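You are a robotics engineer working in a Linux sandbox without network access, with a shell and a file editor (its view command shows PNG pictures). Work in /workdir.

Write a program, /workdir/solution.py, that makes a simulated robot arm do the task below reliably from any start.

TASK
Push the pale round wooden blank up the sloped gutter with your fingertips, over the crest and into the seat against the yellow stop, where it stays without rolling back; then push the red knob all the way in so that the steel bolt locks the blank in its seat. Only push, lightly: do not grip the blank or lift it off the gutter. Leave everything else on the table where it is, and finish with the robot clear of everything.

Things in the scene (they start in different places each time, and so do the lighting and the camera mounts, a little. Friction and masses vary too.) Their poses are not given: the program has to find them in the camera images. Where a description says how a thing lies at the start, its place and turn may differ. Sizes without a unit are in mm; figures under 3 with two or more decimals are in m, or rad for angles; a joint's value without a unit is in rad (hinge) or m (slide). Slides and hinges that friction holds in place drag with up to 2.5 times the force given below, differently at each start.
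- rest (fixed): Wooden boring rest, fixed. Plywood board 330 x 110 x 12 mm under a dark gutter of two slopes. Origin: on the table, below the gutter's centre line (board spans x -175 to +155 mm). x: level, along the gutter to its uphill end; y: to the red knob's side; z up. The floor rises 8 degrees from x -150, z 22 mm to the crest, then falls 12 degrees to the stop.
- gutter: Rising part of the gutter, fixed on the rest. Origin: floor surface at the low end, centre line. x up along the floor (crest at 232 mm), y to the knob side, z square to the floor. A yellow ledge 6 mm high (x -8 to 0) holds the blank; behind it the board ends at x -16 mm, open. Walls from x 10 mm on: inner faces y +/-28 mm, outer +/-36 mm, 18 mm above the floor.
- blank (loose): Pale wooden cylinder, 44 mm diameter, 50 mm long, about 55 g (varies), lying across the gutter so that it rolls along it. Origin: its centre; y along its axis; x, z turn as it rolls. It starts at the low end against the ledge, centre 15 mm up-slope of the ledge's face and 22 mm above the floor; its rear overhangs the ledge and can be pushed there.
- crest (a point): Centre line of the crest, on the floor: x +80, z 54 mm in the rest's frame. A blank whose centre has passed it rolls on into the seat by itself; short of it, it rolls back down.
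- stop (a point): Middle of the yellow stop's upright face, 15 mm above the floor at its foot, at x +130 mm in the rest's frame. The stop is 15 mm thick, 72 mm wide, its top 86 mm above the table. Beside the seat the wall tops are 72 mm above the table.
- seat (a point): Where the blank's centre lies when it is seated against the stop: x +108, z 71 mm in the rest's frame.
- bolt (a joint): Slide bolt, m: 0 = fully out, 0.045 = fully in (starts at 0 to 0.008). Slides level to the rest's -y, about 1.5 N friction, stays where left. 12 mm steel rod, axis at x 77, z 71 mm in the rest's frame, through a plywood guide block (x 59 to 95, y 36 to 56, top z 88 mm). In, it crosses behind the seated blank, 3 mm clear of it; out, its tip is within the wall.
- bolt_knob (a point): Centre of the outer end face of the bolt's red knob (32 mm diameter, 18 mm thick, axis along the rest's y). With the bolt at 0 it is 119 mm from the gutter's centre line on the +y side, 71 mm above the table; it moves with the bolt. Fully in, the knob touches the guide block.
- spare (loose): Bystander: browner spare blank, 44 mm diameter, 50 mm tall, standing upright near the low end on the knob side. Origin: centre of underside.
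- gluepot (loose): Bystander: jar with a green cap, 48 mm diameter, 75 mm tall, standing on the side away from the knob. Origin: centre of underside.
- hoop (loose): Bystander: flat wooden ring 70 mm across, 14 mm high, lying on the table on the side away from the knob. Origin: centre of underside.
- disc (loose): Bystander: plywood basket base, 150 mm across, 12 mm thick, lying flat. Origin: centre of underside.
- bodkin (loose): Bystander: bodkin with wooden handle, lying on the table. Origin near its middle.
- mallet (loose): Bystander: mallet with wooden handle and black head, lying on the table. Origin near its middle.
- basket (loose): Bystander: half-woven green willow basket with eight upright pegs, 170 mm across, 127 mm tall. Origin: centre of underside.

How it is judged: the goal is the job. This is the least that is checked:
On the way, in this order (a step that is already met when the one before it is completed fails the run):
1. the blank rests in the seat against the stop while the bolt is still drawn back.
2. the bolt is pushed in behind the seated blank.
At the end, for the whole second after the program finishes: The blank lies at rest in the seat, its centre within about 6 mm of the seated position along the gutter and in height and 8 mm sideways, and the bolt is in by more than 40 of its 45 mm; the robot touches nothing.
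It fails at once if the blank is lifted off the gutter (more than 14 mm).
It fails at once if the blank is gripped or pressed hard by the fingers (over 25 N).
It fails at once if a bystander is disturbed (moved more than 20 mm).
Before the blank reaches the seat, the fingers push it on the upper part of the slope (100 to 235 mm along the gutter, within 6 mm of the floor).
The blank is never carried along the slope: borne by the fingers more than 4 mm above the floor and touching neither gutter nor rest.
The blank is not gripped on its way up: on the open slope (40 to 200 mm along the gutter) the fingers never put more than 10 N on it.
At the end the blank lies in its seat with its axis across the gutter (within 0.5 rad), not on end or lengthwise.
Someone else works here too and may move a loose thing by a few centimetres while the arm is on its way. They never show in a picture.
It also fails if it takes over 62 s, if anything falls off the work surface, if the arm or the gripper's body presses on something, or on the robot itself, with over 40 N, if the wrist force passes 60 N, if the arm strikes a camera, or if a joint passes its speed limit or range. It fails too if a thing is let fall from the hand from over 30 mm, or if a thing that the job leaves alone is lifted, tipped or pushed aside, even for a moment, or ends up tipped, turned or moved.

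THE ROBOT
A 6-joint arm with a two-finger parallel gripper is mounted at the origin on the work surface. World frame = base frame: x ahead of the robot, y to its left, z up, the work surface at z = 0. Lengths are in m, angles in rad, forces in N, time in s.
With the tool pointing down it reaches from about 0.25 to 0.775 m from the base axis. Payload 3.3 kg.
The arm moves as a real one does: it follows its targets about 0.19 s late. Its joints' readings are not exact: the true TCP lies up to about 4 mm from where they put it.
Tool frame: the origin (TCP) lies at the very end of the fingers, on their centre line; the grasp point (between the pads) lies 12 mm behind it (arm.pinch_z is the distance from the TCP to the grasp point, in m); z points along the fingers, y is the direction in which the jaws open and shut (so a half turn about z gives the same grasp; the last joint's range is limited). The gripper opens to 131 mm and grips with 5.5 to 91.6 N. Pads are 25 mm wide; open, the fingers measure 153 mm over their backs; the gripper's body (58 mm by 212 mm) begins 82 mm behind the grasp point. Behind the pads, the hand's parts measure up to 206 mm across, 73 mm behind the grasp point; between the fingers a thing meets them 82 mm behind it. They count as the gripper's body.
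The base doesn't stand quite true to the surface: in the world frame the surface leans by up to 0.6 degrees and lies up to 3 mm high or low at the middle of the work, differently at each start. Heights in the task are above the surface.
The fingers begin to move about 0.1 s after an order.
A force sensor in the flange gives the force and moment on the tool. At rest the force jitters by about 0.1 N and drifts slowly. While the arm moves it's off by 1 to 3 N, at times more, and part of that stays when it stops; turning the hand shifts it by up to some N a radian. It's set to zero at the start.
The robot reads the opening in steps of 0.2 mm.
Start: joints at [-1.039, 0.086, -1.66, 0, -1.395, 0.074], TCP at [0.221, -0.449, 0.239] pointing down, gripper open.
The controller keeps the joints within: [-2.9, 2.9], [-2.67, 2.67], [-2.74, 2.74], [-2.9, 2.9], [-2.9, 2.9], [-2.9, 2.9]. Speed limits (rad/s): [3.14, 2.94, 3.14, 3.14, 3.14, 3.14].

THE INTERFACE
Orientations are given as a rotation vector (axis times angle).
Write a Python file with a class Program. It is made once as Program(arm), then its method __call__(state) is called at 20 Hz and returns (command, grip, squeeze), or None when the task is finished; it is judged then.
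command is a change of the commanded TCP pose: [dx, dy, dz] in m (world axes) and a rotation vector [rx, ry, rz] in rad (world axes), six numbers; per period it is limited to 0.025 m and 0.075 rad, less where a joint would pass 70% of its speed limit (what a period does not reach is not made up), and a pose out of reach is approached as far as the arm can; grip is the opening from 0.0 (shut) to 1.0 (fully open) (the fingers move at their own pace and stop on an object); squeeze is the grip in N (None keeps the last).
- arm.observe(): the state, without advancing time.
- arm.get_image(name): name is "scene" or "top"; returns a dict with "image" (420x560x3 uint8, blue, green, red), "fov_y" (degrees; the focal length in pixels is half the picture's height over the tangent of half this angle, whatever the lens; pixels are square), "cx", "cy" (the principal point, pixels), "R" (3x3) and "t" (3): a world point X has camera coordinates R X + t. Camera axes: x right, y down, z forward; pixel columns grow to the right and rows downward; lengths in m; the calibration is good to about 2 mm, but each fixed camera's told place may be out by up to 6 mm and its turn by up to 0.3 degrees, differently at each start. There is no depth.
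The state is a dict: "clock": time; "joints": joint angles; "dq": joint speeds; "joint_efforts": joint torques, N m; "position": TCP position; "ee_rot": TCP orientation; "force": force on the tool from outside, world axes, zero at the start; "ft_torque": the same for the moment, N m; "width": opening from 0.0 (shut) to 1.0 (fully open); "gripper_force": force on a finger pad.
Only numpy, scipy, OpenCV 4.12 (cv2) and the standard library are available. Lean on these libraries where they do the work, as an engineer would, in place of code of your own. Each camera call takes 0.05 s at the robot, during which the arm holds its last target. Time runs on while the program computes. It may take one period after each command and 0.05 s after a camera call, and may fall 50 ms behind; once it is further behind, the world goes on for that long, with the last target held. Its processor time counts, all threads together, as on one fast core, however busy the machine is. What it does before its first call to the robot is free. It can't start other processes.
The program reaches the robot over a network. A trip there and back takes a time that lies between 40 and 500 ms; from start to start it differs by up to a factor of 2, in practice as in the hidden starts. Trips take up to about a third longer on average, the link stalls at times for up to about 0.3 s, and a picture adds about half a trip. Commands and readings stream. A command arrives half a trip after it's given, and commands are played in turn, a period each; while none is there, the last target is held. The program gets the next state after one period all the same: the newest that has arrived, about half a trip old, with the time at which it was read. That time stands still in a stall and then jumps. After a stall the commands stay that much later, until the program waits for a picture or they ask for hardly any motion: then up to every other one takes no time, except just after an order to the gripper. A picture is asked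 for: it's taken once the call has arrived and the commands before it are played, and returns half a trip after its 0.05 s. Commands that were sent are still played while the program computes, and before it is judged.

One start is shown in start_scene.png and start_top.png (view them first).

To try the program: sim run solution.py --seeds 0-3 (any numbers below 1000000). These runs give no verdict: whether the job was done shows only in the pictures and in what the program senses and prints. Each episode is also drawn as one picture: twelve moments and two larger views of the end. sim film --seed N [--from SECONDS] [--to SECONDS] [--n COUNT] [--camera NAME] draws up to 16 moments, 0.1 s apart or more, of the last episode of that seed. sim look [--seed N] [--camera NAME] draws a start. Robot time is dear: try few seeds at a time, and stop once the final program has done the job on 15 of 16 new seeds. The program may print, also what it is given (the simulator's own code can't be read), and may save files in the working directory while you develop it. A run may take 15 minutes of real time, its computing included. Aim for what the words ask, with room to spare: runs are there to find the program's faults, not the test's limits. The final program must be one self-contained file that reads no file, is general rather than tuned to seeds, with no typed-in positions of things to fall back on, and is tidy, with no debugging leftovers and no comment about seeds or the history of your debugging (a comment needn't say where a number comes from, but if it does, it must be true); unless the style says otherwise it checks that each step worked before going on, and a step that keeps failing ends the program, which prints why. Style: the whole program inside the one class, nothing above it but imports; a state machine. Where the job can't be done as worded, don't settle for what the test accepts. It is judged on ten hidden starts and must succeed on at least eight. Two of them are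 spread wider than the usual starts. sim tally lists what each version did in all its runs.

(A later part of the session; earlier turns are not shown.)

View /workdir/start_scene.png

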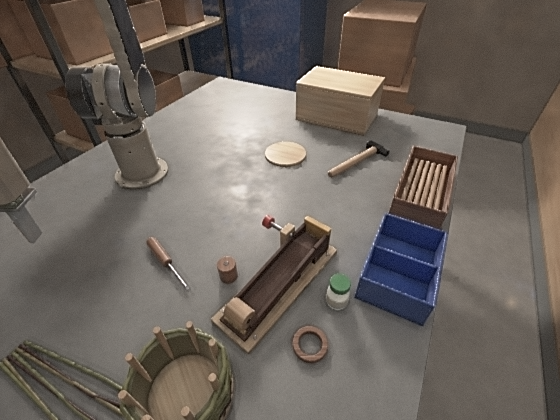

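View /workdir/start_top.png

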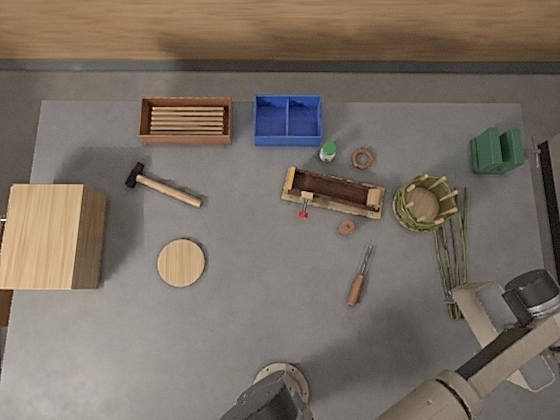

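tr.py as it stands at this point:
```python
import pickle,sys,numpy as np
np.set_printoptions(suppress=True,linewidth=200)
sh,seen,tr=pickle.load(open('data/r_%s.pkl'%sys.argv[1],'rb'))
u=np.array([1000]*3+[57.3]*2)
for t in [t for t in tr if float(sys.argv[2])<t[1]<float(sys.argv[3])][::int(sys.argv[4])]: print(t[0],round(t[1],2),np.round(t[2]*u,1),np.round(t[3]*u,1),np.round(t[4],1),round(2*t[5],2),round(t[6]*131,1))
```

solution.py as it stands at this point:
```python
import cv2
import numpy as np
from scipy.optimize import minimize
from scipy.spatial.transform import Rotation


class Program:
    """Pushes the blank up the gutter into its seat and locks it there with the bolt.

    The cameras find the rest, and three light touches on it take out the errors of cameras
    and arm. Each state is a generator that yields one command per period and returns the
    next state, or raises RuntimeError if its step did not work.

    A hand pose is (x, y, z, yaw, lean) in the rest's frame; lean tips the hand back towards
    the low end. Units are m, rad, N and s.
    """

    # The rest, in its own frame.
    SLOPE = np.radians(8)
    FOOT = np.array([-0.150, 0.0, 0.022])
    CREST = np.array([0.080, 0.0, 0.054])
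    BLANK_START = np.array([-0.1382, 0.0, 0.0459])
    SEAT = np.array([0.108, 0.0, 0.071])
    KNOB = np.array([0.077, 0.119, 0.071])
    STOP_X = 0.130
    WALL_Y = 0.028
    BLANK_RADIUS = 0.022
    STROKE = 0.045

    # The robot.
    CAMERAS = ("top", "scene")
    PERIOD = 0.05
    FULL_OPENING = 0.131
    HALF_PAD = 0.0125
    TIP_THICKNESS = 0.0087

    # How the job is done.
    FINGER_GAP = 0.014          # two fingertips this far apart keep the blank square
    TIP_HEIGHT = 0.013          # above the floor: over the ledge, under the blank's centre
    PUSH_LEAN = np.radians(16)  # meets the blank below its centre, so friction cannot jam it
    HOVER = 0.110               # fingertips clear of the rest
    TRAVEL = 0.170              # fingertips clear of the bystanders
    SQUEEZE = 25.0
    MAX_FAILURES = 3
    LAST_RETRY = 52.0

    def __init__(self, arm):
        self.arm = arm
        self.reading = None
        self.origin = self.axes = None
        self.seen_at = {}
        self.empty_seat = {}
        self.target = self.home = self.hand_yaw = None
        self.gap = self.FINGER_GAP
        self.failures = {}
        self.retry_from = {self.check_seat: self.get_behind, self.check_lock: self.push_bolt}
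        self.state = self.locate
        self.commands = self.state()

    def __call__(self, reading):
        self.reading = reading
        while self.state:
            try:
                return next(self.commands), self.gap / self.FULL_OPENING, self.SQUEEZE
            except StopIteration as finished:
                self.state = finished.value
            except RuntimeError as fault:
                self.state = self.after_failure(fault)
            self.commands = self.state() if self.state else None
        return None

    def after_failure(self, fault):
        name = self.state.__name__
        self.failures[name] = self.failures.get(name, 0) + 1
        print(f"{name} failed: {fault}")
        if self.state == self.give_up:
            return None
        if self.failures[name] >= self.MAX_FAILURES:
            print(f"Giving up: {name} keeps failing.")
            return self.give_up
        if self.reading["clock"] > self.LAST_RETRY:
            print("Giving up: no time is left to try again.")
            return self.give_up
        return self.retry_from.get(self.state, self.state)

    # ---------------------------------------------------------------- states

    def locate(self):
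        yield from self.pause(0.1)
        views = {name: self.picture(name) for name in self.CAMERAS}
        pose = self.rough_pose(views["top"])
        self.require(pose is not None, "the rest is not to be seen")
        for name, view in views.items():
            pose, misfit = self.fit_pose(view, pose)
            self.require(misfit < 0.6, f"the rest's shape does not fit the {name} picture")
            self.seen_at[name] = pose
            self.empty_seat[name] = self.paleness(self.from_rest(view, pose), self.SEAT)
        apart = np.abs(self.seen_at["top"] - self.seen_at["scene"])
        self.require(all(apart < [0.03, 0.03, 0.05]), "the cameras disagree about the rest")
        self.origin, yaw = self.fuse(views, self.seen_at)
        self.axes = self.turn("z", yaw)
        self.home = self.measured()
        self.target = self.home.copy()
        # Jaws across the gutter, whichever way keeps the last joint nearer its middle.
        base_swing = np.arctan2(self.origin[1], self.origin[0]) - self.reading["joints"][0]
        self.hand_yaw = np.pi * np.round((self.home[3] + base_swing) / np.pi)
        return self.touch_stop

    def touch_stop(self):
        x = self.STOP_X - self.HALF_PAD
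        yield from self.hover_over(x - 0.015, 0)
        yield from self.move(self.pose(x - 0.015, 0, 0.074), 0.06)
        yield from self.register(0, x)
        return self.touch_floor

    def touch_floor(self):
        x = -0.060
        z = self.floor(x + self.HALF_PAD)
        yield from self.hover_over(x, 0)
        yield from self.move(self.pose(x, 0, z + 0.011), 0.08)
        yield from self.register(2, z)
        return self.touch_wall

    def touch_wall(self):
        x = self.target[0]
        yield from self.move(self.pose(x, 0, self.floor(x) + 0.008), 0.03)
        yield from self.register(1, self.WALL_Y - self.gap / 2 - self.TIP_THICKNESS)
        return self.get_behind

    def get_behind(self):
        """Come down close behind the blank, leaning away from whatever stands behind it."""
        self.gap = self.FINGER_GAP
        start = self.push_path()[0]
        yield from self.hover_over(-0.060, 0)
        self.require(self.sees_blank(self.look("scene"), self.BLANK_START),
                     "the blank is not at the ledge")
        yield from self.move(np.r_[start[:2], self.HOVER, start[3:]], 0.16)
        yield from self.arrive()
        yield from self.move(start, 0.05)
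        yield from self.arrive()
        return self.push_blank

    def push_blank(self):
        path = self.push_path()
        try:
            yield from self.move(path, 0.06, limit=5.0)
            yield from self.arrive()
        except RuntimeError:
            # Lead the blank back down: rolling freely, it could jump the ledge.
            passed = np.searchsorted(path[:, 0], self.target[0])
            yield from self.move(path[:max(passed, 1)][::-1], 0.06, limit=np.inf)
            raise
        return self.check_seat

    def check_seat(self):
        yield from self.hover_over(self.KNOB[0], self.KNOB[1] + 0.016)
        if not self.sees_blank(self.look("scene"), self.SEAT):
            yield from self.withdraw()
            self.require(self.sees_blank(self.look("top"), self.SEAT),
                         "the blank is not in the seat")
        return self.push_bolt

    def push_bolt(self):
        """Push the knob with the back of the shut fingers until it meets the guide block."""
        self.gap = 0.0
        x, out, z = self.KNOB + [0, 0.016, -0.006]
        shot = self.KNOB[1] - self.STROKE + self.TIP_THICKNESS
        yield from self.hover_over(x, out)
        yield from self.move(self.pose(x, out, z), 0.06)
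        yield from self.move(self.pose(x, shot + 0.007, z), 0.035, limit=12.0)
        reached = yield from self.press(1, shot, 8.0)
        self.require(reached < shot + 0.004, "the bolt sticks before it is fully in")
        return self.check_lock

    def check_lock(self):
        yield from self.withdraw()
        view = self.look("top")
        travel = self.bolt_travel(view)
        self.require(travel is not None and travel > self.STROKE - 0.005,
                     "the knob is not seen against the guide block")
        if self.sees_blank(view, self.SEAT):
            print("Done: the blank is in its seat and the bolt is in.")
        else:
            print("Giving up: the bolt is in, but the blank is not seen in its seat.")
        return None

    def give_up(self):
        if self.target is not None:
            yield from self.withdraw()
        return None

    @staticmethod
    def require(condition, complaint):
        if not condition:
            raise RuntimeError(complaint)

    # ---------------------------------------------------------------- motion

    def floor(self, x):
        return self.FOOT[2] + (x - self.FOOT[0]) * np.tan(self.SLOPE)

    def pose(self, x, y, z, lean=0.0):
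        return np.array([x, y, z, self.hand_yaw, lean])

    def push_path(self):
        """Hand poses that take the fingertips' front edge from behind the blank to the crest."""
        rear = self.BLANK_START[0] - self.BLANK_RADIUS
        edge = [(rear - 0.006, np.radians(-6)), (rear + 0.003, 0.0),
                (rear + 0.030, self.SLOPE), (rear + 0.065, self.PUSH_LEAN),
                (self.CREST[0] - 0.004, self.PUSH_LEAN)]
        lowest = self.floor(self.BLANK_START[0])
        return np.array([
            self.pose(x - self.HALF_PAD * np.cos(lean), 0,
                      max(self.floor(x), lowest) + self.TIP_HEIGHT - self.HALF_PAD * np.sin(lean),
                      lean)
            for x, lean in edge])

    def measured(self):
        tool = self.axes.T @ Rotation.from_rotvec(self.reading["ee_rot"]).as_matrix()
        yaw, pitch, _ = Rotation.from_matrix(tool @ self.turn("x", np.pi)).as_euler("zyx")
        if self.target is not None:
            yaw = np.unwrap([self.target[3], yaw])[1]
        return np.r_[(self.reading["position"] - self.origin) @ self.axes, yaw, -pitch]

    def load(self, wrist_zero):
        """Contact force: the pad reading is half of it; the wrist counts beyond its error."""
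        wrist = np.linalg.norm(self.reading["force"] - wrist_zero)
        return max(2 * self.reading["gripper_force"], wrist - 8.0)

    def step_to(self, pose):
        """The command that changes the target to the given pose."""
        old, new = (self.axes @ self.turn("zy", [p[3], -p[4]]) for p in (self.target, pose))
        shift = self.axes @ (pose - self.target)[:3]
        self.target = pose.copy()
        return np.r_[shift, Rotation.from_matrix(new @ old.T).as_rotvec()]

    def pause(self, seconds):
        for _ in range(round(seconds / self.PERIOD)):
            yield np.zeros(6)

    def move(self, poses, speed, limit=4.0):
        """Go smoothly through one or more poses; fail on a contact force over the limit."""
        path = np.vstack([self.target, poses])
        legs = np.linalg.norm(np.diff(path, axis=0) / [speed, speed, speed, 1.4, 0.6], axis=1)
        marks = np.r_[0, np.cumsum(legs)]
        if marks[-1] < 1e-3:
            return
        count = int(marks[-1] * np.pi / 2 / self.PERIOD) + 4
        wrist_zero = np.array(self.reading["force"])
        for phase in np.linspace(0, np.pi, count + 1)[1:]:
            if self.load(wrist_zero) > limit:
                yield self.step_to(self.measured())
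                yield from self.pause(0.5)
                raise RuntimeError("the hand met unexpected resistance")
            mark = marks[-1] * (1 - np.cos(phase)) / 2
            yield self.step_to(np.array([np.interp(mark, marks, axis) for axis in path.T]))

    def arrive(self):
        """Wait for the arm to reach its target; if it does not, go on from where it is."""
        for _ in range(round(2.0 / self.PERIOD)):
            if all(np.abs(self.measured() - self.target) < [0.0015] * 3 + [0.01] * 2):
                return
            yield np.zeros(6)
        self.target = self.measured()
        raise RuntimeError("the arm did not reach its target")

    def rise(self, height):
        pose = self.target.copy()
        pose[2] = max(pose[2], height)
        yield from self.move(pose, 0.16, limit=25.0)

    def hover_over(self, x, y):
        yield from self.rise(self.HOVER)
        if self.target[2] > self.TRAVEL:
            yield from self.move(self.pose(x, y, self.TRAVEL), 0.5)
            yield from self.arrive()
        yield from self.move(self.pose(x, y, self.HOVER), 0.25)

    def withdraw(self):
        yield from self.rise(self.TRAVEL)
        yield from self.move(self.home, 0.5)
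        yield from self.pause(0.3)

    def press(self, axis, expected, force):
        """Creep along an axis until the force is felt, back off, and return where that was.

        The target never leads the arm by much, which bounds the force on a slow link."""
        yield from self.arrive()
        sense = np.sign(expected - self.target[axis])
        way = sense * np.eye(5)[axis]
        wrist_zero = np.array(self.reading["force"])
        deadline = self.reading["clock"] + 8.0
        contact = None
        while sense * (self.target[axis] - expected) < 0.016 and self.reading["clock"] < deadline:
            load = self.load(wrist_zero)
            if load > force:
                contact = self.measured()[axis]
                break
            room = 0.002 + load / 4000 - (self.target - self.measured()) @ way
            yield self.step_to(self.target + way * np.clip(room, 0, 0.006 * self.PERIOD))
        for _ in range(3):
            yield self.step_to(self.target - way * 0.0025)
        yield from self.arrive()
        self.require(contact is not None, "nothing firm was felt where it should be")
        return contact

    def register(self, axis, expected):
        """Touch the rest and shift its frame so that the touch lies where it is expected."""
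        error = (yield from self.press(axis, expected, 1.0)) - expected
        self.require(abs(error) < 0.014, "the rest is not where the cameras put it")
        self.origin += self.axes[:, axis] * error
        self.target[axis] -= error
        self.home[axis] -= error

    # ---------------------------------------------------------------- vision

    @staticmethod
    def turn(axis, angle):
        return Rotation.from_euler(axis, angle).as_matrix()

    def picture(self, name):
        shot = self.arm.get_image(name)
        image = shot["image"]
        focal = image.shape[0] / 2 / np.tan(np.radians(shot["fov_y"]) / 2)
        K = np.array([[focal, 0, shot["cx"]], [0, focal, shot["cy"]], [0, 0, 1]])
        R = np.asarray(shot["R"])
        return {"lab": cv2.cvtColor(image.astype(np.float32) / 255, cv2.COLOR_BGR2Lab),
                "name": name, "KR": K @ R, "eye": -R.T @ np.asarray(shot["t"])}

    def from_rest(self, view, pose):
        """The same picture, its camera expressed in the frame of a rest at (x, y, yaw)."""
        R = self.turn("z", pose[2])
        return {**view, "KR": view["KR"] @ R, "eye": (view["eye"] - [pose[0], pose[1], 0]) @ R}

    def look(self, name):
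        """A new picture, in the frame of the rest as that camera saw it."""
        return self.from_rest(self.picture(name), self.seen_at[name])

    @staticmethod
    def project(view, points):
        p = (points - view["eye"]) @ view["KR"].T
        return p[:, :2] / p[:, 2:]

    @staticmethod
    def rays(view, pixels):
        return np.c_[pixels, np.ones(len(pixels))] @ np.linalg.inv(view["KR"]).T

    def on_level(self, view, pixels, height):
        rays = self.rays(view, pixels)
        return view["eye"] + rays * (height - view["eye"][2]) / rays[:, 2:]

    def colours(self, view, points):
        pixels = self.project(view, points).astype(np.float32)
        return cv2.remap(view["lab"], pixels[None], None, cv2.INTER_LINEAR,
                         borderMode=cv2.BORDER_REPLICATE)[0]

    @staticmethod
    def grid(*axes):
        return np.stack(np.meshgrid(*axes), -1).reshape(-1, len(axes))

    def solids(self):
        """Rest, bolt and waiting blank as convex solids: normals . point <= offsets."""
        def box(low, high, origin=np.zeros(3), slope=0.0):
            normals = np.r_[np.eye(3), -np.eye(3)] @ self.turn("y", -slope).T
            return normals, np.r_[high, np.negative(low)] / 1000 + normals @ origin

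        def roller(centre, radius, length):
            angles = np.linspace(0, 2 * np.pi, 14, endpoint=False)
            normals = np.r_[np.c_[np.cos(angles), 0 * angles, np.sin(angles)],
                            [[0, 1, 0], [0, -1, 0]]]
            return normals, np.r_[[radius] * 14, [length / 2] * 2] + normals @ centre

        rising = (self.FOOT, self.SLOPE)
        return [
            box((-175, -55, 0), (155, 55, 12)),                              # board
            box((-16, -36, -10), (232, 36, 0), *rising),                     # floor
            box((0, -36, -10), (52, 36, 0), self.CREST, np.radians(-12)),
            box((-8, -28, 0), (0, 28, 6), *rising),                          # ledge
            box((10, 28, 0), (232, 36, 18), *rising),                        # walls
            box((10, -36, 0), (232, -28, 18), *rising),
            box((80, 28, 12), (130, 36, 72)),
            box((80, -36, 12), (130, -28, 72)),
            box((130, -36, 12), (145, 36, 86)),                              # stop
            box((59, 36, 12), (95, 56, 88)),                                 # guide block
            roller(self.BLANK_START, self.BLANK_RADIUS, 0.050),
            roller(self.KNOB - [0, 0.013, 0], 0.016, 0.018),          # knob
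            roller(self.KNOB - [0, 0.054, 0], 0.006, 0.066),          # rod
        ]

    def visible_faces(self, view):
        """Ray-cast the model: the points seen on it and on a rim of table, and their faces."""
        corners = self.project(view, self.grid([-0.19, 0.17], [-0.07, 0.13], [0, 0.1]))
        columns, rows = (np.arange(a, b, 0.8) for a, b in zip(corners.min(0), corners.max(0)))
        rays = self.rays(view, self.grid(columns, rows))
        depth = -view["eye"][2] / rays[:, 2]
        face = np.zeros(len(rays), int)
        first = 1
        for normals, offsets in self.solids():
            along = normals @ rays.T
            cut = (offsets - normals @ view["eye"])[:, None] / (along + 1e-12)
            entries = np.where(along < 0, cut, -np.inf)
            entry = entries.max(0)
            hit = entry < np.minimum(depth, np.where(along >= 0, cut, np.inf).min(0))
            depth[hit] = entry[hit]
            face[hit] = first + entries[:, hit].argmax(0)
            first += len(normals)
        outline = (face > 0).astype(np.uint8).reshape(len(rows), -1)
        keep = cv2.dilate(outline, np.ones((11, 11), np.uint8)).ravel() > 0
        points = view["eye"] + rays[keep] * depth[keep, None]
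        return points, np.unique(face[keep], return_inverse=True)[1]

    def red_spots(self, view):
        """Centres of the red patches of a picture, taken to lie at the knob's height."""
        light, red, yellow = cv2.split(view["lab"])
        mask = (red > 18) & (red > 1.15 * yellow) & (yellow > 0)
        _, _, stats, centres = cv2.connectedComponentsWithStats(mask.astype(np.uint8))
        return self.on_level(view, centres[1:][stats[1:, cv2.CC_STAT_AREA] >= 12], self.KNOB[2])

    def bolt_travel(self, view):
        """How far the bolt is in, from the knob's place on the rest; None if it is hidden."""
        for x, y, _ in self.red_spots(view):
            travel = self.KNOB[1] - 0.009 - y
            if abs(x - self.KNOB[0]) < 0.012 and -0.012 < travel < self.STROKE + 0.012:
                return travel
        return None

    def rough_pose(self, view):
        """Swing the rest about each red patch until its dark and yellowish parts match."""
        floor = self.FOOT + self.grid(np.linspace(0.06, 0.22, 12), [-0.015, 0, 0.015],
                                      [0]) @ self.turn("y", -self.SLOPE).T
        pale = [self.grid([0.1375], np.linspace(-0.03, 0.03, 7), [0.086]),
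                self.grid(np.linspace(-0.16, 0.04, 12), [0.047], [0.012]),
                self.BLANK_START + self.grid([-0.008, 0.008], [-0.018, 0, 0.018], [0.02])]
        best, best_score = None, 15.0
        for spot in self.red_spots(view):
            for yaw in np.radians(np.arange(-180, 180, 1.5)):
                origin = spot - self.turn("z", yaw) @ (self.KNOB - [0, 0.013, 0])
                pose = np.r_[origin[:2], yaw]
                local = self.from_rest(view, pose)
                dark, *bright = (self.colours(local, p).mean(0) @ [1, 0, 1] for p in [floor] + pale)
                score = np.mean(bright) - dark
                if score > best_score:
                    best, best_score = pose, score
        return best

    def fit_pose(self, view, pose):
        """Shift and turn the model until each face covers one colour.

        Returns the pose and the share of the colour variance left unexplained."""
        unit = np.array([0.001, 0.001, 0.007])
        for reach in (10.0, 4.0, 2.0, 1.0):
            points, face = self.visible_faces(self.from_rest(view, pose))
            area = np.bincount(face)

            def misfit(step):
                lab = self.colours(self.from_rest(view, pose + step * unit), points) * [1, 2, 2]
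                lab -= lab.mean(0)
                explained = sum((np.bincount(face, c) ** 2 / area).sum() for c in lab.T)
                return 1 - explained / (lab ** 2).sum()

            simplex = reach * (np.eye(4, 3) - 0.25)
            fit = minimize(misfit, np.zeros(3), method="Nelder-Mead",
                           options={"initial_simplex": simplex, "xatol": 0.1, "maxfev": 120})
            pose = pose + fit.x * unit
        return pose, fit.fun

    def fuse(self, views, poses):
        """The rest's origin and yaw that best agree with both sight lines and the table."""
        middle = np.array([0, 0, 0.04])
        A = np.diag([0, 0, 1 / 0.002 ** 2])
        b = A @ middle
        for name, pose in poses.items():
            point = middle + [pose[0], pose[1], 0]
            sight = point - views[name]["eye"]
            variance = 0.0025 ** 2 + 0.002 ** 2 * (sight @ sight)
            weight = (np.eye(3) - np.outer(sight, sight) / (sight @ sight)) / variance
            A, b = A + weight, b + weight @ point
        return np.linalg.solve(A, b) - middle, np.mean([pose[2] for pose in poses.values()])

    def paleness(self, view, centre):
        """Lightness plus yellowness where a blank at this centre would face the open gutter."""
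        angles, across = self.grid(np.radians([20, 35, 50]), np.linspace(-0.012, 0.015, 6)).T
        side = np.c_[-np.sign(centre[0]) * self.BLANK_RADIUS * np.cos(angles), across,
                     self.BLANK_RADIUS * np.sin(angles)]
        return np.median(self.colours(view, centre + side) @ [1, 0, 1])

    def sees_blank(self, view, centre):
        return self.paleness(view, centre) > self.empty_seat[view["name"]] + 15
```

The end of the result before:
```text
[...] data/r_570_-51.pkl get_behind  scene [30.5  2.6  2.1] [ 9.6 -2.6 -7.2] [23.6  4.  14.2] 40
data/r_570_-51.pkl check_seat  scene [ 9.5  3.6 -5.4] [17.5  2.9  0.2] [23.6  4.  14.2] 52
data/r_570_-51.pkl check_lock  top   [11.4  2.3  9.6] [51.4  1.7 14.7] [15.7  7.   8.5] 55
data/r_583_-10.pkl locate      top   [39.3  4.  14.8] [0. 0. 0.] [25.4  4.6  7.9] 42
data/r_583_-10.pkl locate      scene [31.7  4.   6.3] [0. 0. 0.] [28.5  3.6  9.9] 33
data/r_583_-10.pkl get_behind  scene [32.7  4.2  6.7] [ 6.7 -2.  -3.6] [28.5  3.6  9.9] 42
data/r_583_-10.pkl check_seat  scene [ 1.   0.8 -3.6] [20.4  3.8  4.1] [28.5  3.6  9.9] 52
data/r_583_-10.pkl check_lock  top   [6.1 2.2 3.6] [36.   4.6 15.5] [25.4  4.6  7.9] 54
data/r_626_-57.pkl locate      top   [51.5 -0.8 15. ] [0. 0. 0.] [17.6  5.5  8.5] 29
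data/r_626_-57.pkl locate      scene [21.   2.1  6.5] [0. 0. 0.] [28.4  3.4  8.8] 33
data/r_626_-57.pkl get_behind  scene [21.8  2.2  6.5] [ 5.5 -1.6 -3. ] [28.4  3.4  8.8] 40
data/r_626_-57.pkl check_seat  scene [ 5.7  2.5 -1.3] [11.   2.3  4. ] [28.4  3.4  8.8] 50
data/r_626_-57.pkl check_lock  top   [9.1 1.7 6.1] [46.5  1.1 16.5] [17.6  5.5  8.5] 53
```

```bash
cd /workdir; python3 - <<'E'
s=open('solution.py').read()
s=s[:s.index("    def paleness")]+'''    def paleness(self, view, centre):
        """How light and warm the colour is about a point: high on the blank, low on the gutter."""
        patch = self.grid([-0.005, 0, 0.005], np.linspace(-0.012, 0.012, 5), [0, 0.005])
        return np.median(self.colours(view, centre + patch) @ [1, 3, 1])

    def sees_blank(self, view, centre):
        name = view["name"]
        return self.paleness(view, centre) > self.empty_seat[name] + self.BLANK_CONTRAST[name]
'''
def r(a,b):
    global s
    assert s.count(a)==1,a
    s=s.replace(a,b)
r("    SQUEEZE = 25.0\n",'    SQUEEZE = 25.0\n    BLANK_CONTRAST = {"top": 40, "scene": 15}\n')
r('''        self.require(self.sees_blank(self.look("scene"), self.BLANK_START),
                     "the blank is not at the ledge")
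''','''        yield from self.require_blank(self.BLANK_START, "the blank is not at the ledge")
''')
r('''        if not self.sees_blank(self.look("scene"), self.SEAT):
            yield from self.withdraw()
            self.require(self.sees_blank(self.look("top"), self.SEAT),
                         "the blank is not in the seat")
''','''        yield from self.require_blank(self.SEAT, "the blank is not in the seat")
''')
r('''            raise RuntimeError(complaint)
''','''            raise RuntimeError(complaint)

    def require_blank(self, centre, complaint):
        """The hand may shade the blank: in doubt, take the arm away and look from above."""
        if not self.sees_blank(self.look("scene"), centre):
            yield from self.withdraw()
            self.require(self.sees_blank(self.look("top"), centre), complaint)
''')
r('''        self.require(travel is not None and travel > self.STROKE - 0.005,''','''        self.require(travel is not None and travel > self.STROKE - 0.004,''')
s=s.replace("shot = self.KNOB[1]","locked = self.KNOB[1]").replace("shot + 0.00","locked + 0.00").replace("press(1, shot,","press(1, locked,")
open('solution.py','w').write(s)
E
rm data/r_*; cat solution.py devtail.py > dev.py; sim run dev.py --seeds 23,31,35,100
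```

```bash
cd /workdir; python3 - <<'E'
import cv2,numpy as np,glob
for f in sorted(glob.glob('data/top_*.png'))+['start_top.png']:
    L,a,b=cv2.split(cv2.cvtColor(cv2.imread(f).astype(np.float32)/255,cv2.COLOR_BGR2Lab))
    n,l,st,c=cv2.connectedComponentsWithStats(((a>18)&(a>1.15*b)&(b>0)).astype(np.uint8))
    print([(int(st[i,4]),int(a[l==i].max())) for i in range(1,n) if st[i,4]>3],end=' ')
E
```

```text
seed 23: ran (58.89 s, 0.38 s of it while the program computed)
  peaks (forces smoothed over 0.04 s; joint_speed as a share of its limit): {'wrist_N': 16.48, 'joint_speed': 0.29}
  printed:
    touch_stop failed: the hand met unexpected resistance
    touch_stop failed: the arm did not reach its target
    check_lock failed: the hand met unexpected resistance
    push_bolt failed: the arm did not reach its target
    Giving up: no time is left to try again.
    give_up failed: the hand met unexpected resistance
    locate t0.1 f0.0; [ax0 +1.3] touch_stop t13.2 f7.0; [ax2 +2.3] touch_floor t19.2 f12.5; [ax1 +3.2] touch_wall t23.2 f4.9; <scene 30> get_behind t28.6 f0.0; push_blank t35.4 f0.4; <scene 29> check_seat t37.4 f0.0; [ax1 -0.1] push_bolt t43.7 f14.4; check_lock t48.5 f0.0; push_bolt t53.8 f0.0; give_up t57.5 f0.0;
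    522_133 yaw 75 j6 1.55 bolt None
seed 31: ran (44.85 s, 0.43 s of it while the program computed)
  peaks (forces smoothed over 0.04 s; joint_speed as a share of its limit): {'wrist_N': 15.32, 'joint_speed': 0.42}
  printed:
    Done: the blank is in its seat and the bolt is in.
    locate t0.1 f0.0; [ax0 -0.2] touch_stop t8.8 f5.8; [ax2 +1.8] touch_floor t15.6 f6.7; [ax1 +3.5] touch_wall t19.7 f5.5; <scene 31> get_behind t25.2 f0.0; push_blank t32.1 f0.3; <scene 21> check_seat t34.1 f0.0; [ax1 +0.7] push_bolt t39.8 f12.2; <top 68> check_lock t43.4 f0.0;
    626_-59 yaw 89 j6 1.74 bolt 0.046195720097601436
seed 35: ran (43.53 s, 0.37 s of it while the program computed)
  peaks (forces smoothed over 0.04 s; joint_speed as a share of its limit): {'wrist_N': 12.69, 'joint_speed': 0.38}
  printed:
    Done: the blank is in its seat and the bolt is in.
    locate t0.1 f0.0; [ax0 +2.3] touch_stop t8.9 f5.9; [ax2 +2.3] touch_floor t15.0 f6.8; [ax1 +2.0] touch_wall t18.8 f4.4; <scene 29> get_behind t24.2 f0.0; push_blank t31.0 f0.2; <scene 19> check_seat t33.0 f0.0; [ax1 +1.2] push_bolt t38.6 f11.0; <top 60> check_lock t42.1 f0.0;
    590_-5 yaw 108 j6 1.52 bolt 0.04621846156144267
seed 100: ran (48.8 s, 0.4 s of it while the program computed)
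  peaks (forces smoothed over 0.04 s; joint_speed as a share of its limit): {'wrist_N': 13.49, 'joint_speed': 0.22}
  printed:
    Done: the blank is in its seat and the bolt is in.
    locate t0.1 f0.0; [ax0 +2.8] touch_stop t10.6 f5.6; [ax2 -0.3] touch_floor t17.6 f8.1; [ax1 +4.0] touch_wall t22.0 f5.0; <scene 45> get_behind t27.4 f0.0; push_blank t34.3 f0.3; <scene 38> check_seat t36.2 f0.0; [ax1 +0.2] push_bolt t42.3 f12.7; <top 61> check_lock t47.3 f0.0;
    622_14 yaw 72 j6 1.65 bolt 0.046452361473372464
seed 23 drawn, picture: /workdir/pics/film_21_23.png
seed 31 drawn, picture: /workdir/pics/film_21_31.png
seed 35 drawn, picture: /workdir/pics/film_21_35.png
seed 100 drawn, picture: /workdir/pics/film_21_100.png
4 run
```

```text
[(49, 34)] [(47, 31)] [(73, 44)] [(47, 33)] [(50, 34)] [(55, 38)] [(54, 36)] [(65, 41)] [(54, 38)] [(58, 39)] [(58, 37)] [(55, 38)] [(58, 36)] [(53, 35)] [(55, 35)] [(45, 31)] [(48, 33)] [(71, 47)] [(51, 35)] [(52, 38)] [(57, 39)] [(54, 34)] [(59, 37)] [(57, 36)] [(47, 34)] [(60, 40)] [(45, 31)] [(59, 38)] [(49, 35)] [(45, 33)] [(66, 40)]
```

```bash
cd /workdir; python3 tr.py 522_133 0 9.5 4; python3 tr.py 522_133 44 58 6; python3 - <<'E'
import pickle,glob,numpy as np
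for f in sorted(glob.glob('data/r_*.pkl')):
    tr=pickle.load(open(f,'rb'))[2]
    F=np.array([t[4] for t in tr]); g=np.array([t[5] for t in tr]); free=(g[10:]==0)&(g[:-10]==0)
    print(f,np.linalg.norm(F[g==0],axis=1).max().round(1),np.linalg.norm(F[10:]-F[:-10],axis=1)[free].max().round(1))
E
```

View /workdir/pics/film_21_23.png

```text
touch_stop 0.78 [-639.3  140.5  237.3 -138.4    0. ] [-639.7  140.5  237.4 -138.5    0. ] [ 0.2  0.1 -0.1] 0.0 14.4
touch_stop 0.98 [-631.8  139.   236.6 -137.     0. ] [-639.7  140.5  237.4 -138.5    0. ] [-0.  -0.1  0. ] 0.0 14.0
touch_stop 1.18 [-614.3  135.7  235.1 -133.8    0. ] [-637.4  139.3  238.1 -137.8   -0. ] [ 0.2  0.3 -0.5] 0.0 14.0
touch_stop 1.38 [-587.4  130.6  232.6 -128.7    0. ] [-623.   137.3  236.5 -135.3    0. ] [ 0.4  0.1 -0.1] 0.0 14.0
touch_stop 1.58 [-551.7  123.9  229.4 -122.1    0. ] [-600.1  132.7  234.4 -131.1    0. ] [-0.9  0.7  1.1] 0.0 14.0
touch_stop 1.78 [-508.4  115.7  225.5 -114.     0. ] [-568.5  126.6  231.5 -125.2    0. ] [ 0.6  0.8 -0.4] 0.0 14.0
touch_stop 1.98 [-458.5  106.2  220.9 -104.7    0. ] [-528.9  119.   228.  -117.8   -0. ] [ 0.9  2.5 -1.2] 0.0 14.0
touch_stop 2.18 [-403.5   95.8  215.9  -94.4    0. ] [-482.5  110.1  223.9 -109.2   -0. ] [1.1 3.9 2. ] 0.0 14.0
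touch_stop 2.38 [-344.7   84.7  210.6  -83.5    0. ] [-431.9  100.4  219.3  -99.7   -0. ] [ 3.1  4.7 -0.8] 0.0 14.0
touch_stop 2.58 [-283.9   73.2  205.1  -72.1    0. ] [-375.6   89.6  214.3  -89.2   -0. ] [2.8 3.8 1.1] 0.0 14.0
touch_stop 2.78 [-222.7   61.6  199.5  -60.7    0. ] [-316.2   78.1  210.1  -78.    -0. ] [4.7 4.1 1.5] 0.0 14.0
touch_stop 2.98 [-162.7   50.2  194.1  -49.5    0. ] [-255.7   69.3  203.2  -66.6    0. ] [ 2.   6.8 -0.1] 0.0 14.0
touch_stop 3.18 [-105.6   39.4  188.9  -38.8    0. ] [-195.5   57.9  197.9  -55.3    0. ] [2.3 9.9 0.5] 0.0 14.0
touch_stop 3.38 [-53.   29.4 184.1 -29.    0. ] [-137.2   46.9  192.8  -44.4    0. ] [ 2.6 10.3  0.6] 0.0 14.0
touch_stop 3.58 [ -6.2  20.6 179.9 -20.3   0. ] [-82.4  36.7 188.  -34.1   0. ] [-0.8 10.4 -0. ] 0.0 14.0
touch_stop 3.78 [ 33.4  13.1 176.3 -12.9   0. ] [-32.6  27.4 183.7 -24.8   0. ] [ 1.1 10.6  0.1] 0.0 14.0
touch_stop 3.98 [ 64.8   7.1 173.4  -7.    0. ] [ 11.3  18.8 179.8 -16.7   0.1] [-1.6 11.7 -0.2] 0.0 14.0
touch_stop 4.18 [ 30.7  14.7 178.1 -13.2   0.2] [ 48.2  10.8 176.6 -10.1   0.3] [ 3.4 10.6  0.6] 0.0 14.0
touch_stop 4.38 [ 30.7  14.7 178.1 -13.2   0.2] [ 53.9  10.5 175.5  -9.1   0.1] [-0.9 11.6 -0.5] 0.0 14.0
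touch_stop 4.58 [ 30.7  14.7 178.1 -13.2   0.2] [ 48.3  11.  176.9  -9.8   0.1] [ 0.7 11.   0.3] 0.0 14.0
touch_stop 4.78 [ 55.5   9.6 175.3  -8.6   0.1] [ 47.2  10.9 176.6 -10.1   0.1] [-0.  11.1  0.3] 0.0 14.0
touch_stop 4.98 [ 95.6   1.4 170.8  -1.3   0. ] [ 54.3   9.  176.4  -8.3   0.1] [-0.2 11.   1.5] 0.0 14.0
touch_stop 5.18 [102.5   0.  170.   -0.    0. ] [ 90.5   0.7 172.3  -2.    0.1] [-0.2 10.7 -1.2] 0.0 14.0
touch_stop 5.38 [102.5   0.  170.   -0.    0. ] [113.4  -3.  168.1   2.    0. ] [-1.8 11.7 -1. ] 0.0 14.0
touch_stop 5.58 [102.5   0.  170.   -0.    0. ] [117.6  -3.1 168.7   2.8   0.1] [-1.2 11.9 -0.5] 0.0 14.0
touch_stop 5.78 [102.5   0.  170.   -0.    0. ] [118.3  -3.5 168.7   3.    0. ] [-1.3 12.1 -0.1] 0.0 14.0
touch_stop 5.98 [102.5   0.  170.   -0.    0. ] [118.5  -3.6 168.4   3.1  -0. ] [-0.9 12.  -0. ] 0.0 14.0
touch_stop 6.18 [102.5   0.  170.   -0.    0. ] [118.6  -3.6 168.3   3.1  -0. ] [-1.3 12.  -0. ] 0.0 14.0
touch_stop 6.38 [102.5   0.  170.   -0.    0. ] [118.6  -3.6 168.3   3.1  -0. ] [-1.2 11.8 -0.1] 0.0 14.0
touch_stop 6.58 [102.5   0.  170.   -0.    0. ] [118.6  -3.6 168.3   3.1  -0. ] [-1.3 11.7 -0.1] 0.0 14.0
touch_stop 6.78 [102.5   0.  170.   -0.    0. ] [118.6  -3.6 168.3   3.1  -0. ] [-1.7 11.7 -0.1] 0.0 14.0
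touch_stop 6.98 [102.5   0.  170.   -0.    0. ] [118.6  -3.6 168.3   3.1  -0. ] [-1.5 11.7 -0.3] 0.0 14.0
touch_stop 7.06 [117.3  -3.3 163.7   2.8  -0. ] [118.6  -3.6 168.3   3.1  -0. ] [-1.3 11.9 -0. ] 0.0 14.0
touch_stop 7.38 [109.4  -1.6 135.    1.3  -0. ] [118.6  -3.6 168.3   3.1  -0. ] [-1.3 11.8 -0.3] 0.0 14.0
touch_stop 7.58 [102.8  -0.1 111.2   0.1  -0. ] [118.6  -3.6 167.8   3.   -0. ] [-1.  10.9  1.4] 0.0 14.0
touch_stop 7.78 [102.5   0.  108.4   0.    0. ] [114.6  -1.2 145.9   2.1   0. ] [-1.1 10.6 -0.6] 0.0 14.0
touch_stop 7.98 [102.5   0.  101.7   0.    0. ] [105.    0.8 118.3   0.6  -0.2] [-1.8 11.7 -1. ] 0.0 14.0
touch_stop 8.18 [102.5   0.   92.    0.    0. ] [102.9  -0.1 110.4   0.1  -0. ] [-1.6 12.   0.3] 0.0 14.0
touch_stop 8.38 [102.5   0.   82.3   0.    0. ] [102.8  -0.5 104.7   0.    0. ] [-1.6 10.7 -0.4] 0.0 14.0
touch_stop 8.58 [102.5   0.   75.6   0.    0. ] [102.5  -0.2  95.4   0.   -0. ] [-1.2 11.4  0. ] 0.0 14.0
touch_stop 8.78 [102.5   0.   74.   -0.    0. ] [102.3  -0.1  85.5   0.   -0. ] [-1.9 11.2 -0.7] 0.0 14.0
touch_stop 8.98 [102.5   0.   74.   -0.    0. ] [102.3  -0.   77.9   0.   -0. ] [-2.  11.2 -0.3] 0.0 14.0
touch_stop 9.18 [103.1   0.   74.    0.    0. ] [102.3  -0.1  74.6   0.   -0. ] [-1.4 11.6 -0.3] 0.0 14.0
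touch_stop 9.38 [104.3   0.   74.    0.    0. ] [102.4  -0.2  74.2  -0.   -0. ] [-1.7 11.4  0.3] 0.0 14.0
check_lock 44.01 [77.  87.6 85.5  0.   0. ] [76.9 87.  65.9  0.  -0. ] [-1.5 10.9  0.5] 0.0 0.4
check_lock 44.31 [ 77.   87.6 124.4   0.    0. ] [75.9 88.2 84.3  0.  -0.1] [-2.8 11.3 -1.8] 0.0 0.4
check_lock 44.61 [ 77.   87.6 159.2   0.    0. ] [ 77.1  87.2 123.1   0.    0. ] [-0.4 11.3 -0.7] 0.0 0.4
check_lock 44.91 [ 76.7  87.6 170.   -0.1   0. ] [ 77.3  87.3 157.1   0.    0. ] [-2.  10.2 -0.1] 0.0 0.4
check_lock 45.21 [ 61.3  88.7 171.4  -3.    0. ] [ 76.7  87.9 169.1  -0.1   0. ] [-2.1 10.7  0. ] 0.0 0.4
check_lock 45.51 [ 23.7  91.3 174.8 -10.3   0. ] [ 62.8  88.9 172.2  -3.    0.1] [-0.4 13.5  0.4] 0.0 0.4
check_lock 45.81 [-33.6  95.3 180.  -21.3   0. ] [ 24.3  91.1 175.1 -10.2   0. ] [ 2.2 10.5 -0.6] 0.0 0.4
check_lock 46.11 [-106.9  100.3  186.7  -35.5    0. ] [-32.2  94.7 180.3 -21.    0. ] [ 0.6 11.  -0.1] 0.0 0.4
check_lock 46.41 [-191.5  106.2  194.3  -51.8    0. ] [-104.6   99.5  186.9  -34.9    0. ] [ 2.9 10.2  0. ] 0.0 0.4
check_lock 46.71 [-282.   112.5  202.5  -69.2    0. ] [-188.4  105.   194.6  -51.1    0. ] [ 2.4  6.8 -0.7] 0.0 0.4
check_lock 47.01 [-372.5  118.7  210.7  -86.7    0. ] [-278.   111.2  202.6  -68.4   -0. ] [2.4 6.  0.5] 0.0 0.4
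check_lock 47.31 [-457.1  124.6  218.4 -103.     0. ] [-367.5  119.8  210.4  -85.9   -0. ] [ 4.3  5.6 -0.3] 0.0 0.4
check_lock 47.61 [-530.4  129.7  225.  -117.2    0. ] [-451.4  125.9  218.2 -102.2   -0.1] [4.3 1.6 0.4] 0.0 0.4
check_lock 47.91 [-587.7  133.6  230.2 -128.2    0. ] [-524.8  131.4  225.2 -116.5   -0.1] [ 1.9  2.5 -1.3] 0.0 0.4
check_lock 48.21 [-546.   132.9  227.2 -120.6   -0. ] [-577.6  134.8  229.8 -126.4   -0. ] [ 0.4  0.5 -0. ] 0.0 0.4
check_lock 48.51 [-546.   132.9  227.2 -120.6   -0. ] [-571.3  134.2  229.3 -125.6   -0. ] [ 1.5  1.  -0.1] 0.0 0.4
push_bolt 48.81 [-533.  133.  226. -118.   -0.] [-570.   133.7  228.9 -125.3    0. ] [1.3 1.2 0.3] 0.0 0.4
push_bolt 49.11 [-495.   133.1  222.5 -110.7   -0. ] [-556.3  134.2  227.6 -122.8    0.1] [1.5 1.8 1. ] 0.0 0.4
push_bolt 49.41 [-435.3  133.3  217.   -99.1   -0. ] [-519.5  133.7  224.5 -115.6    0. ] [ 2.9  3.1 -0.3] 0.0 0.4
push_bolt 49.71 [-358.9  133.5  210.   -84.3   -0. ] [-461.   133.6  219.3 -104.3   -0. ] [3.2 3.7 0.6] 0.0 0.4
push_bolt 50.01 [-272.   133.8  202.   -67.5   -0. ] [-385.8  133.   212.4  -89.8   -0. ] [2.7 4.9 0.8] 0.0 0.4
push_bolt 50.31 [-182.   134.1  193.8  -50.1   -0. ] [-300.   133.9  204.6  -73.1   -0. ] [ 3.8  6.4 -0.6] 0.0 0.4
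push_bolt 50.61 [-96.4 134.4 185.9 -33.6  -0. ] [-211.2  134.8  197.3  -55.8    0. ] [ 2.7  8.8 -3.1] 0.0 0.4
push_bolt 50.91 [-22.4 134.7 179.1 -19.2  -0. ] [-127.   136.8  188.1  -39.2   -0. ] [ 0.  10.9  0.1] 0.0 0.4
push_bolt 51.21 [ 34.  134.9 173.9  -8.3  -0. ] [-53.1 137.4 181.5 -24.8  -0. ] [ 0.7  9.5 -1. ] 0.0 0.4
push_bolt 51.51 [ 67.9 135.  170.8  -1.8  -0. ] [  4.  137.8 176.4 -13.8  -0.1] [-0.  10.6  0.7] 0.0 0.4
push_bolt 51.81 [ 77. 135. 170.  -0.   0.] [ 40.4 136.  172.9  -7.1  -0.1] [-1.1 11.3 -0. ] 0.0 0.4
push_bolt 52.11 [ 77. 135. 170.  -0.   0.] [ 51.4 135.7 171.9  -5.   -0. ] [-1.5 11.4  0.9] 0.0 0.4
push_bolt 52.41 [ 77. 135. 170.  -0.   0.] [ 52.3 135.6 172.   -4.9  -0. ] [-1.8 11.3  0.9] 0.0 0.4
push_bolt 52.71 [ 77. 135. 170.  -0.   0.] [ 52.4 135.6 171.9  -4.9  -0. ] [-1.5 11.3  0.6] 0.0 0.4
push_bolt 53.01 [ 77. 135. 170.  -0.   0.] [ 52.5 135.6 171.9  -4.8  -0. ] [-1.4 11.4  0.8] 0.0 0.4
push_bolt 53.31 [ 77. 135. 170.  -0.   0.] [ 52.5 135.6 171.9  -4.8  -0. ] [-1.3 11.4  0.6] 0.0 0.4
push_bolt 53.61 [ 77. 135. 170.  -0.   0.] [ 52.5 135.6 171.9  -4.8  -0. ] [-1.2 11.4  0.8] 0.0 0.4
give_up 53.91 [ 49.5 135.6 172.1  -5.4  -0. ] [ 52.5 135.6 171.9  -4.8  -0. ] [-1.4 11.3  0.7] 0.0 0.4
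give_up 54.21 [ 26.1 135.7 174.3  -9.9  -0. ] [ 51.7 135.5 172.1  -5.3  -0. ] [ 0.9 12.1 -0.5] 0.0 0.4
give_up 54.51 [-19.2 135.8 178.4 -18.7  -0. ] [ 27.8 134.7 174.3  -9.9   0.1] [ 1.9 10.7 -1. ] 0.0 0.4
give_up 54.81 [-83.2 136.  184.2 -31.   -0. ] [-18.2 135.1 178.6 -18.5   0. ] [-0.8 10.3 -0.5] 0.0 0.4
give_up 55.11 [-161.6  136.1  191.4  -46.1   -0. ] [-81.3 135.  184.4 -30.6   0. ] [ 1.4 10.5  1.4] 0.0 0.4
give_up 55.41 [-249.   136.4  199.3  -62.9    0. ] [-158.8  134.8  191.6  -45.5    0. ] [ 3.8  9.7 -0.2] 0.0 0.4
give_up 55.71 [-339.5  136.6  207.6  -80.4    0. ] [-245.4  134.8  199.5  -62.2    0. ] [5.9 5.4 2.1] 0.0 0.4
give_up 56.01 [-426.9  136.8  215.6  -97.2    0. ] [-335.   137.5  206.9  -79.6   -0. ] [2.5 6.1 0.7] 0.0 0.4
give_up 56.31 [-505.3  137.   222.7 -112.3    0. ] [-421.5  138.3  215.3  -96.5   -0.1] [2.3 5.  1.7] 0.0 0.4
give_up 56.61 [-569.3  137.2  228.5 -124.7    0. ] [-499.5  139.3  222.7 -111.6   -0. ] [ 2.1  0.8 -0.7] 0.0 0.4
give_up 56.91 [-614.6  137.3  232.7 -133.4    0. ] [-564.4  139.2  228.8 -124.1   -0.1] [ 0.9  1.3 -0.3] 0.0 0.4
give_up 57.21 [-582.   139.4  230.4 -127.4   -0.1] [-606.4  138.4  232.3 -131.8   -0.1] [-0.4 -0.6 -1.2] 0.0 0.4
give_up 57.51 [-582.   139.4  230.4 -127.4   -0.1] [-596.2  139.4  231.8 -130.4   -0. ] [0.  0.7 0.1] 0.0 0.4
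data/r_522_133.pkl 13.5 7.4
data/r_590_-5.pkl 4.1 4.8
data/r_622_14.pkl 8.5 7.0
data/r_626_-59.pkl 4.0 5.1
```

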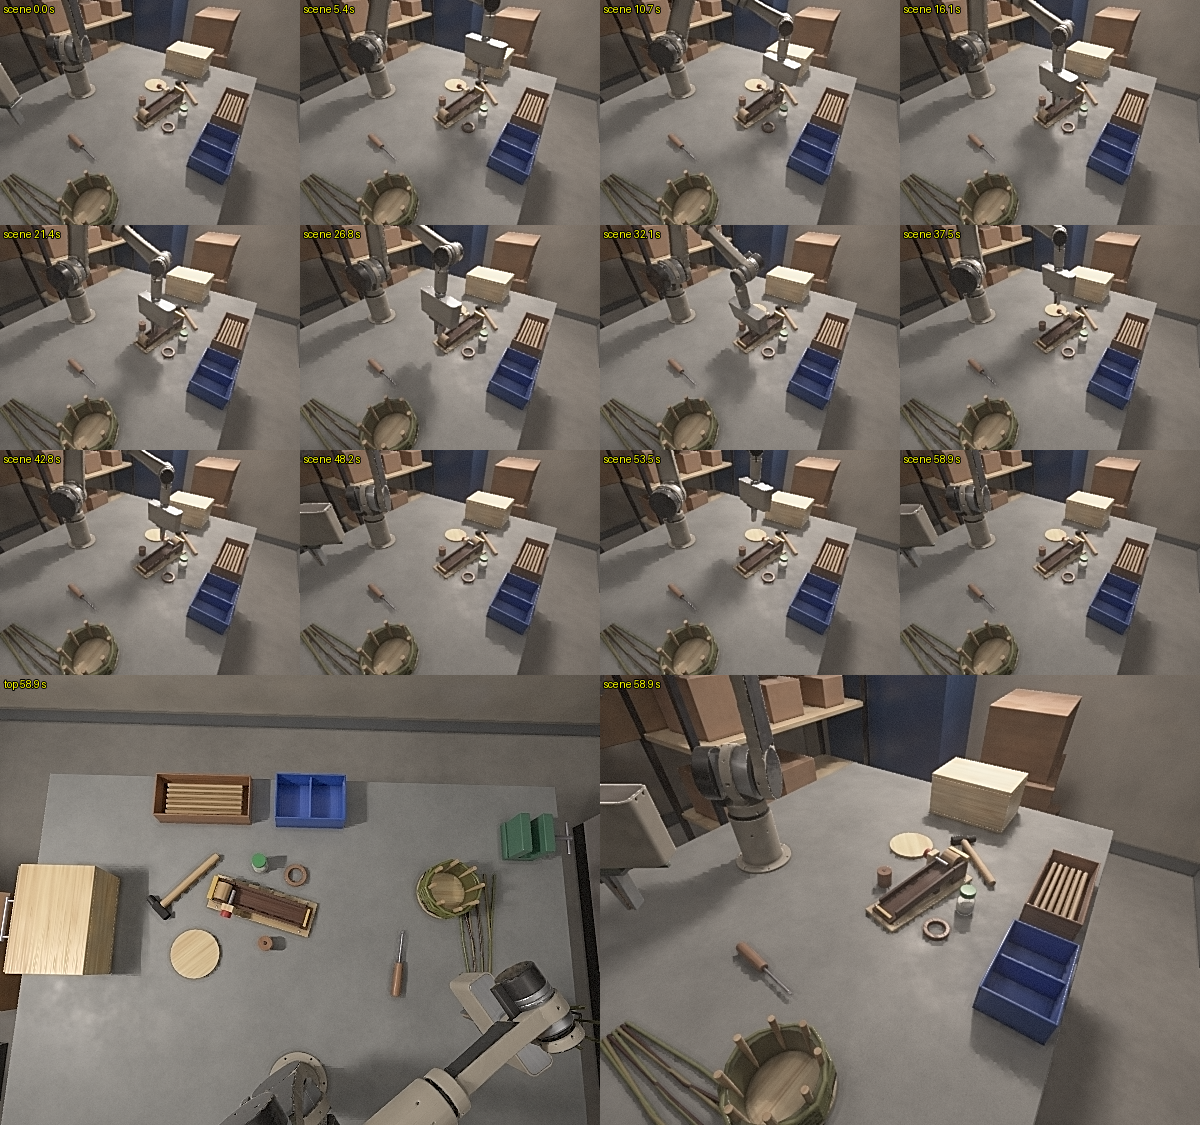

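```bash
cd /workdir; python3 - <<'E'
s=open('solution.py').read()
def r(a,b):
    global s
    assert s.count(a)==1,a
    s=s.replace(a,b)
r('''    def load(self, wrist_zero):
        """Contact force: the pad reading is half of it; the wrist counts beyond its error."""
''','''    def load(self, wrist_zero, turned=0.0):
        """Contact force on the hand. The pad reading is half the force on the fingers; the
        wrist counts only beyond its error, which grows with the angle turned since zeroing."""
''')
r("wrist - 8.0)","wrist - 8.0 * (1 + turned))")
r('''            if self.load(wrist_zero) > limit:
                yield self.step_to(self.measured())
''','''            if self.load(wrist_zero, np.abs(self.target - path[0])[3:].sum()) > limit:
                for pose in np.linspace(self.target, self.measured(), 11)[1:]:
                    yield self.step_to(pose)
''')
r("yield from self.pause(0.5)","yield from self.pause(0.3)")
r('''        yield from self.rise(self.TRAVEL)
        yield from self.move(self.home, 0.5)
''','''        """Go most of the way back to the start, out of the top camera's view of the rest."""
        yield from self.rise(self.TRAVEL)
        yield from self.move(self.pose(*self.home[:3] * [0.85, 0.85, 1]), 0.48)
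''')
r("self.TRAVEL), 0.5)","self.TRAVEL), 0.48)")
r("LAST_RETRY = 52.0","LAST_RETRY = 47.0")
r("    SQUEEZE = 25.0\n","    SQUEEZE = 25.0\n")
r('''"scene": 15}\n''','''"scene": 15}  # paleness above that of the empty seat\n''')
r("LAST_RETRY = 47.0\n","LAST_RETRY = 47.0           # a later retry would not finish in time\n")
open('solution.py','w').write(s)
E
rm data/r_*; cat solution.py devtail.py > dev.py; sim run dev.py --seeds 23,101,102
```

```text
seed 23: ran (46.71 s, 0.35 s of it while the program computed)
  peaks (forces smoothed over 0.04 s; joint_speed as a share of its limit): {'wrist_N': 18.4, 'joint_speed': 0.37}
  printed:
    Done: the blank is in its seat and the bolt is in.
    locate t0.1 f0.0; [ax0 +1.4] touch_stop t10.8 f5.4; [ax2 +2.4] touch_floor t16.9 f8.7; [ax1 +3.3] touch_wall t21.0 f4.8; <scene 29> get_behind t26.3 f0.0; push_blank t33.2 f0.4; <scene 29> check_seat t35.1 f0.0; [ax1 -0.2] push_bolt t41.5 f16.0; <top 62> check_lock t45.2 f0.0;
    522_133 yaw 75 j6 2.15 bolt 0.04544011080651321
seed 101: ran (45.23 s, 0.49 s of it while the program computed)
  peaks (forces smoothed over 0.04 s; joint_speed as a share of its limit): {'wrist_N': 15.02, 'joint_speed': 0.4}
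  printed:
    Done: the blank is in its seat and the bolt is in.
    locate t0.1 f0.0; [ax0 +0.5] touch_stop t9.4 f7.5; [ax2 +0.3] touch_floor t16.2 f7.1; [ax1 +4.5] touch_wall t20.4 f4.5; <scene 34> get_behind t25.8 f0.0; push_blank t32.7 f0.4; <scene 37> check_seat t34.7 f0.0; [ax1 +0.1] push_bolt t40.4 f11.5; <top 72> check_lock t43.8 f0.0;
    587_-1 yaw 90 j6 1.83 bolt 0.04532399223181545
seed 102: ran (46.19 s, 0.33 s of it while the program computed)
  peaks (forces smoothed over 0.04 s; joint_speed as a share of its limit): {'wrist_N': 16.74, 'joint_speed': 0.35}
  printed:
    Done: the blank is in its seat and the bolt is in.
    locate t0.1 f0.0; [ax0 -2.3] touch_stop t9.9 f6.0; [ax2 -1.2] touch_floor t16.9 f8.9; [ax1 +2.7] touch_wall t20.7 f5.4; <scene 35> get_behind t26.1 f0.0; push_blank t33.0 f0.2; <scene 36> check_seat t35.0 f0.0; [ax1 -0.4] push_bolt t41.2 f14.7; <top 66> check_lock t44.7 f0.0;
    548_78 yaw 82 j6 2.29 bolt 0.04575245476378563
seed 23 drawn, picture: /workdir/pics/film_24_23.png
seed 101 drawn, picture: /workdir/pics/film_24_101.png
seed 102 drawn, picture: /workdir/pics/film_24_102.png
3 run
```

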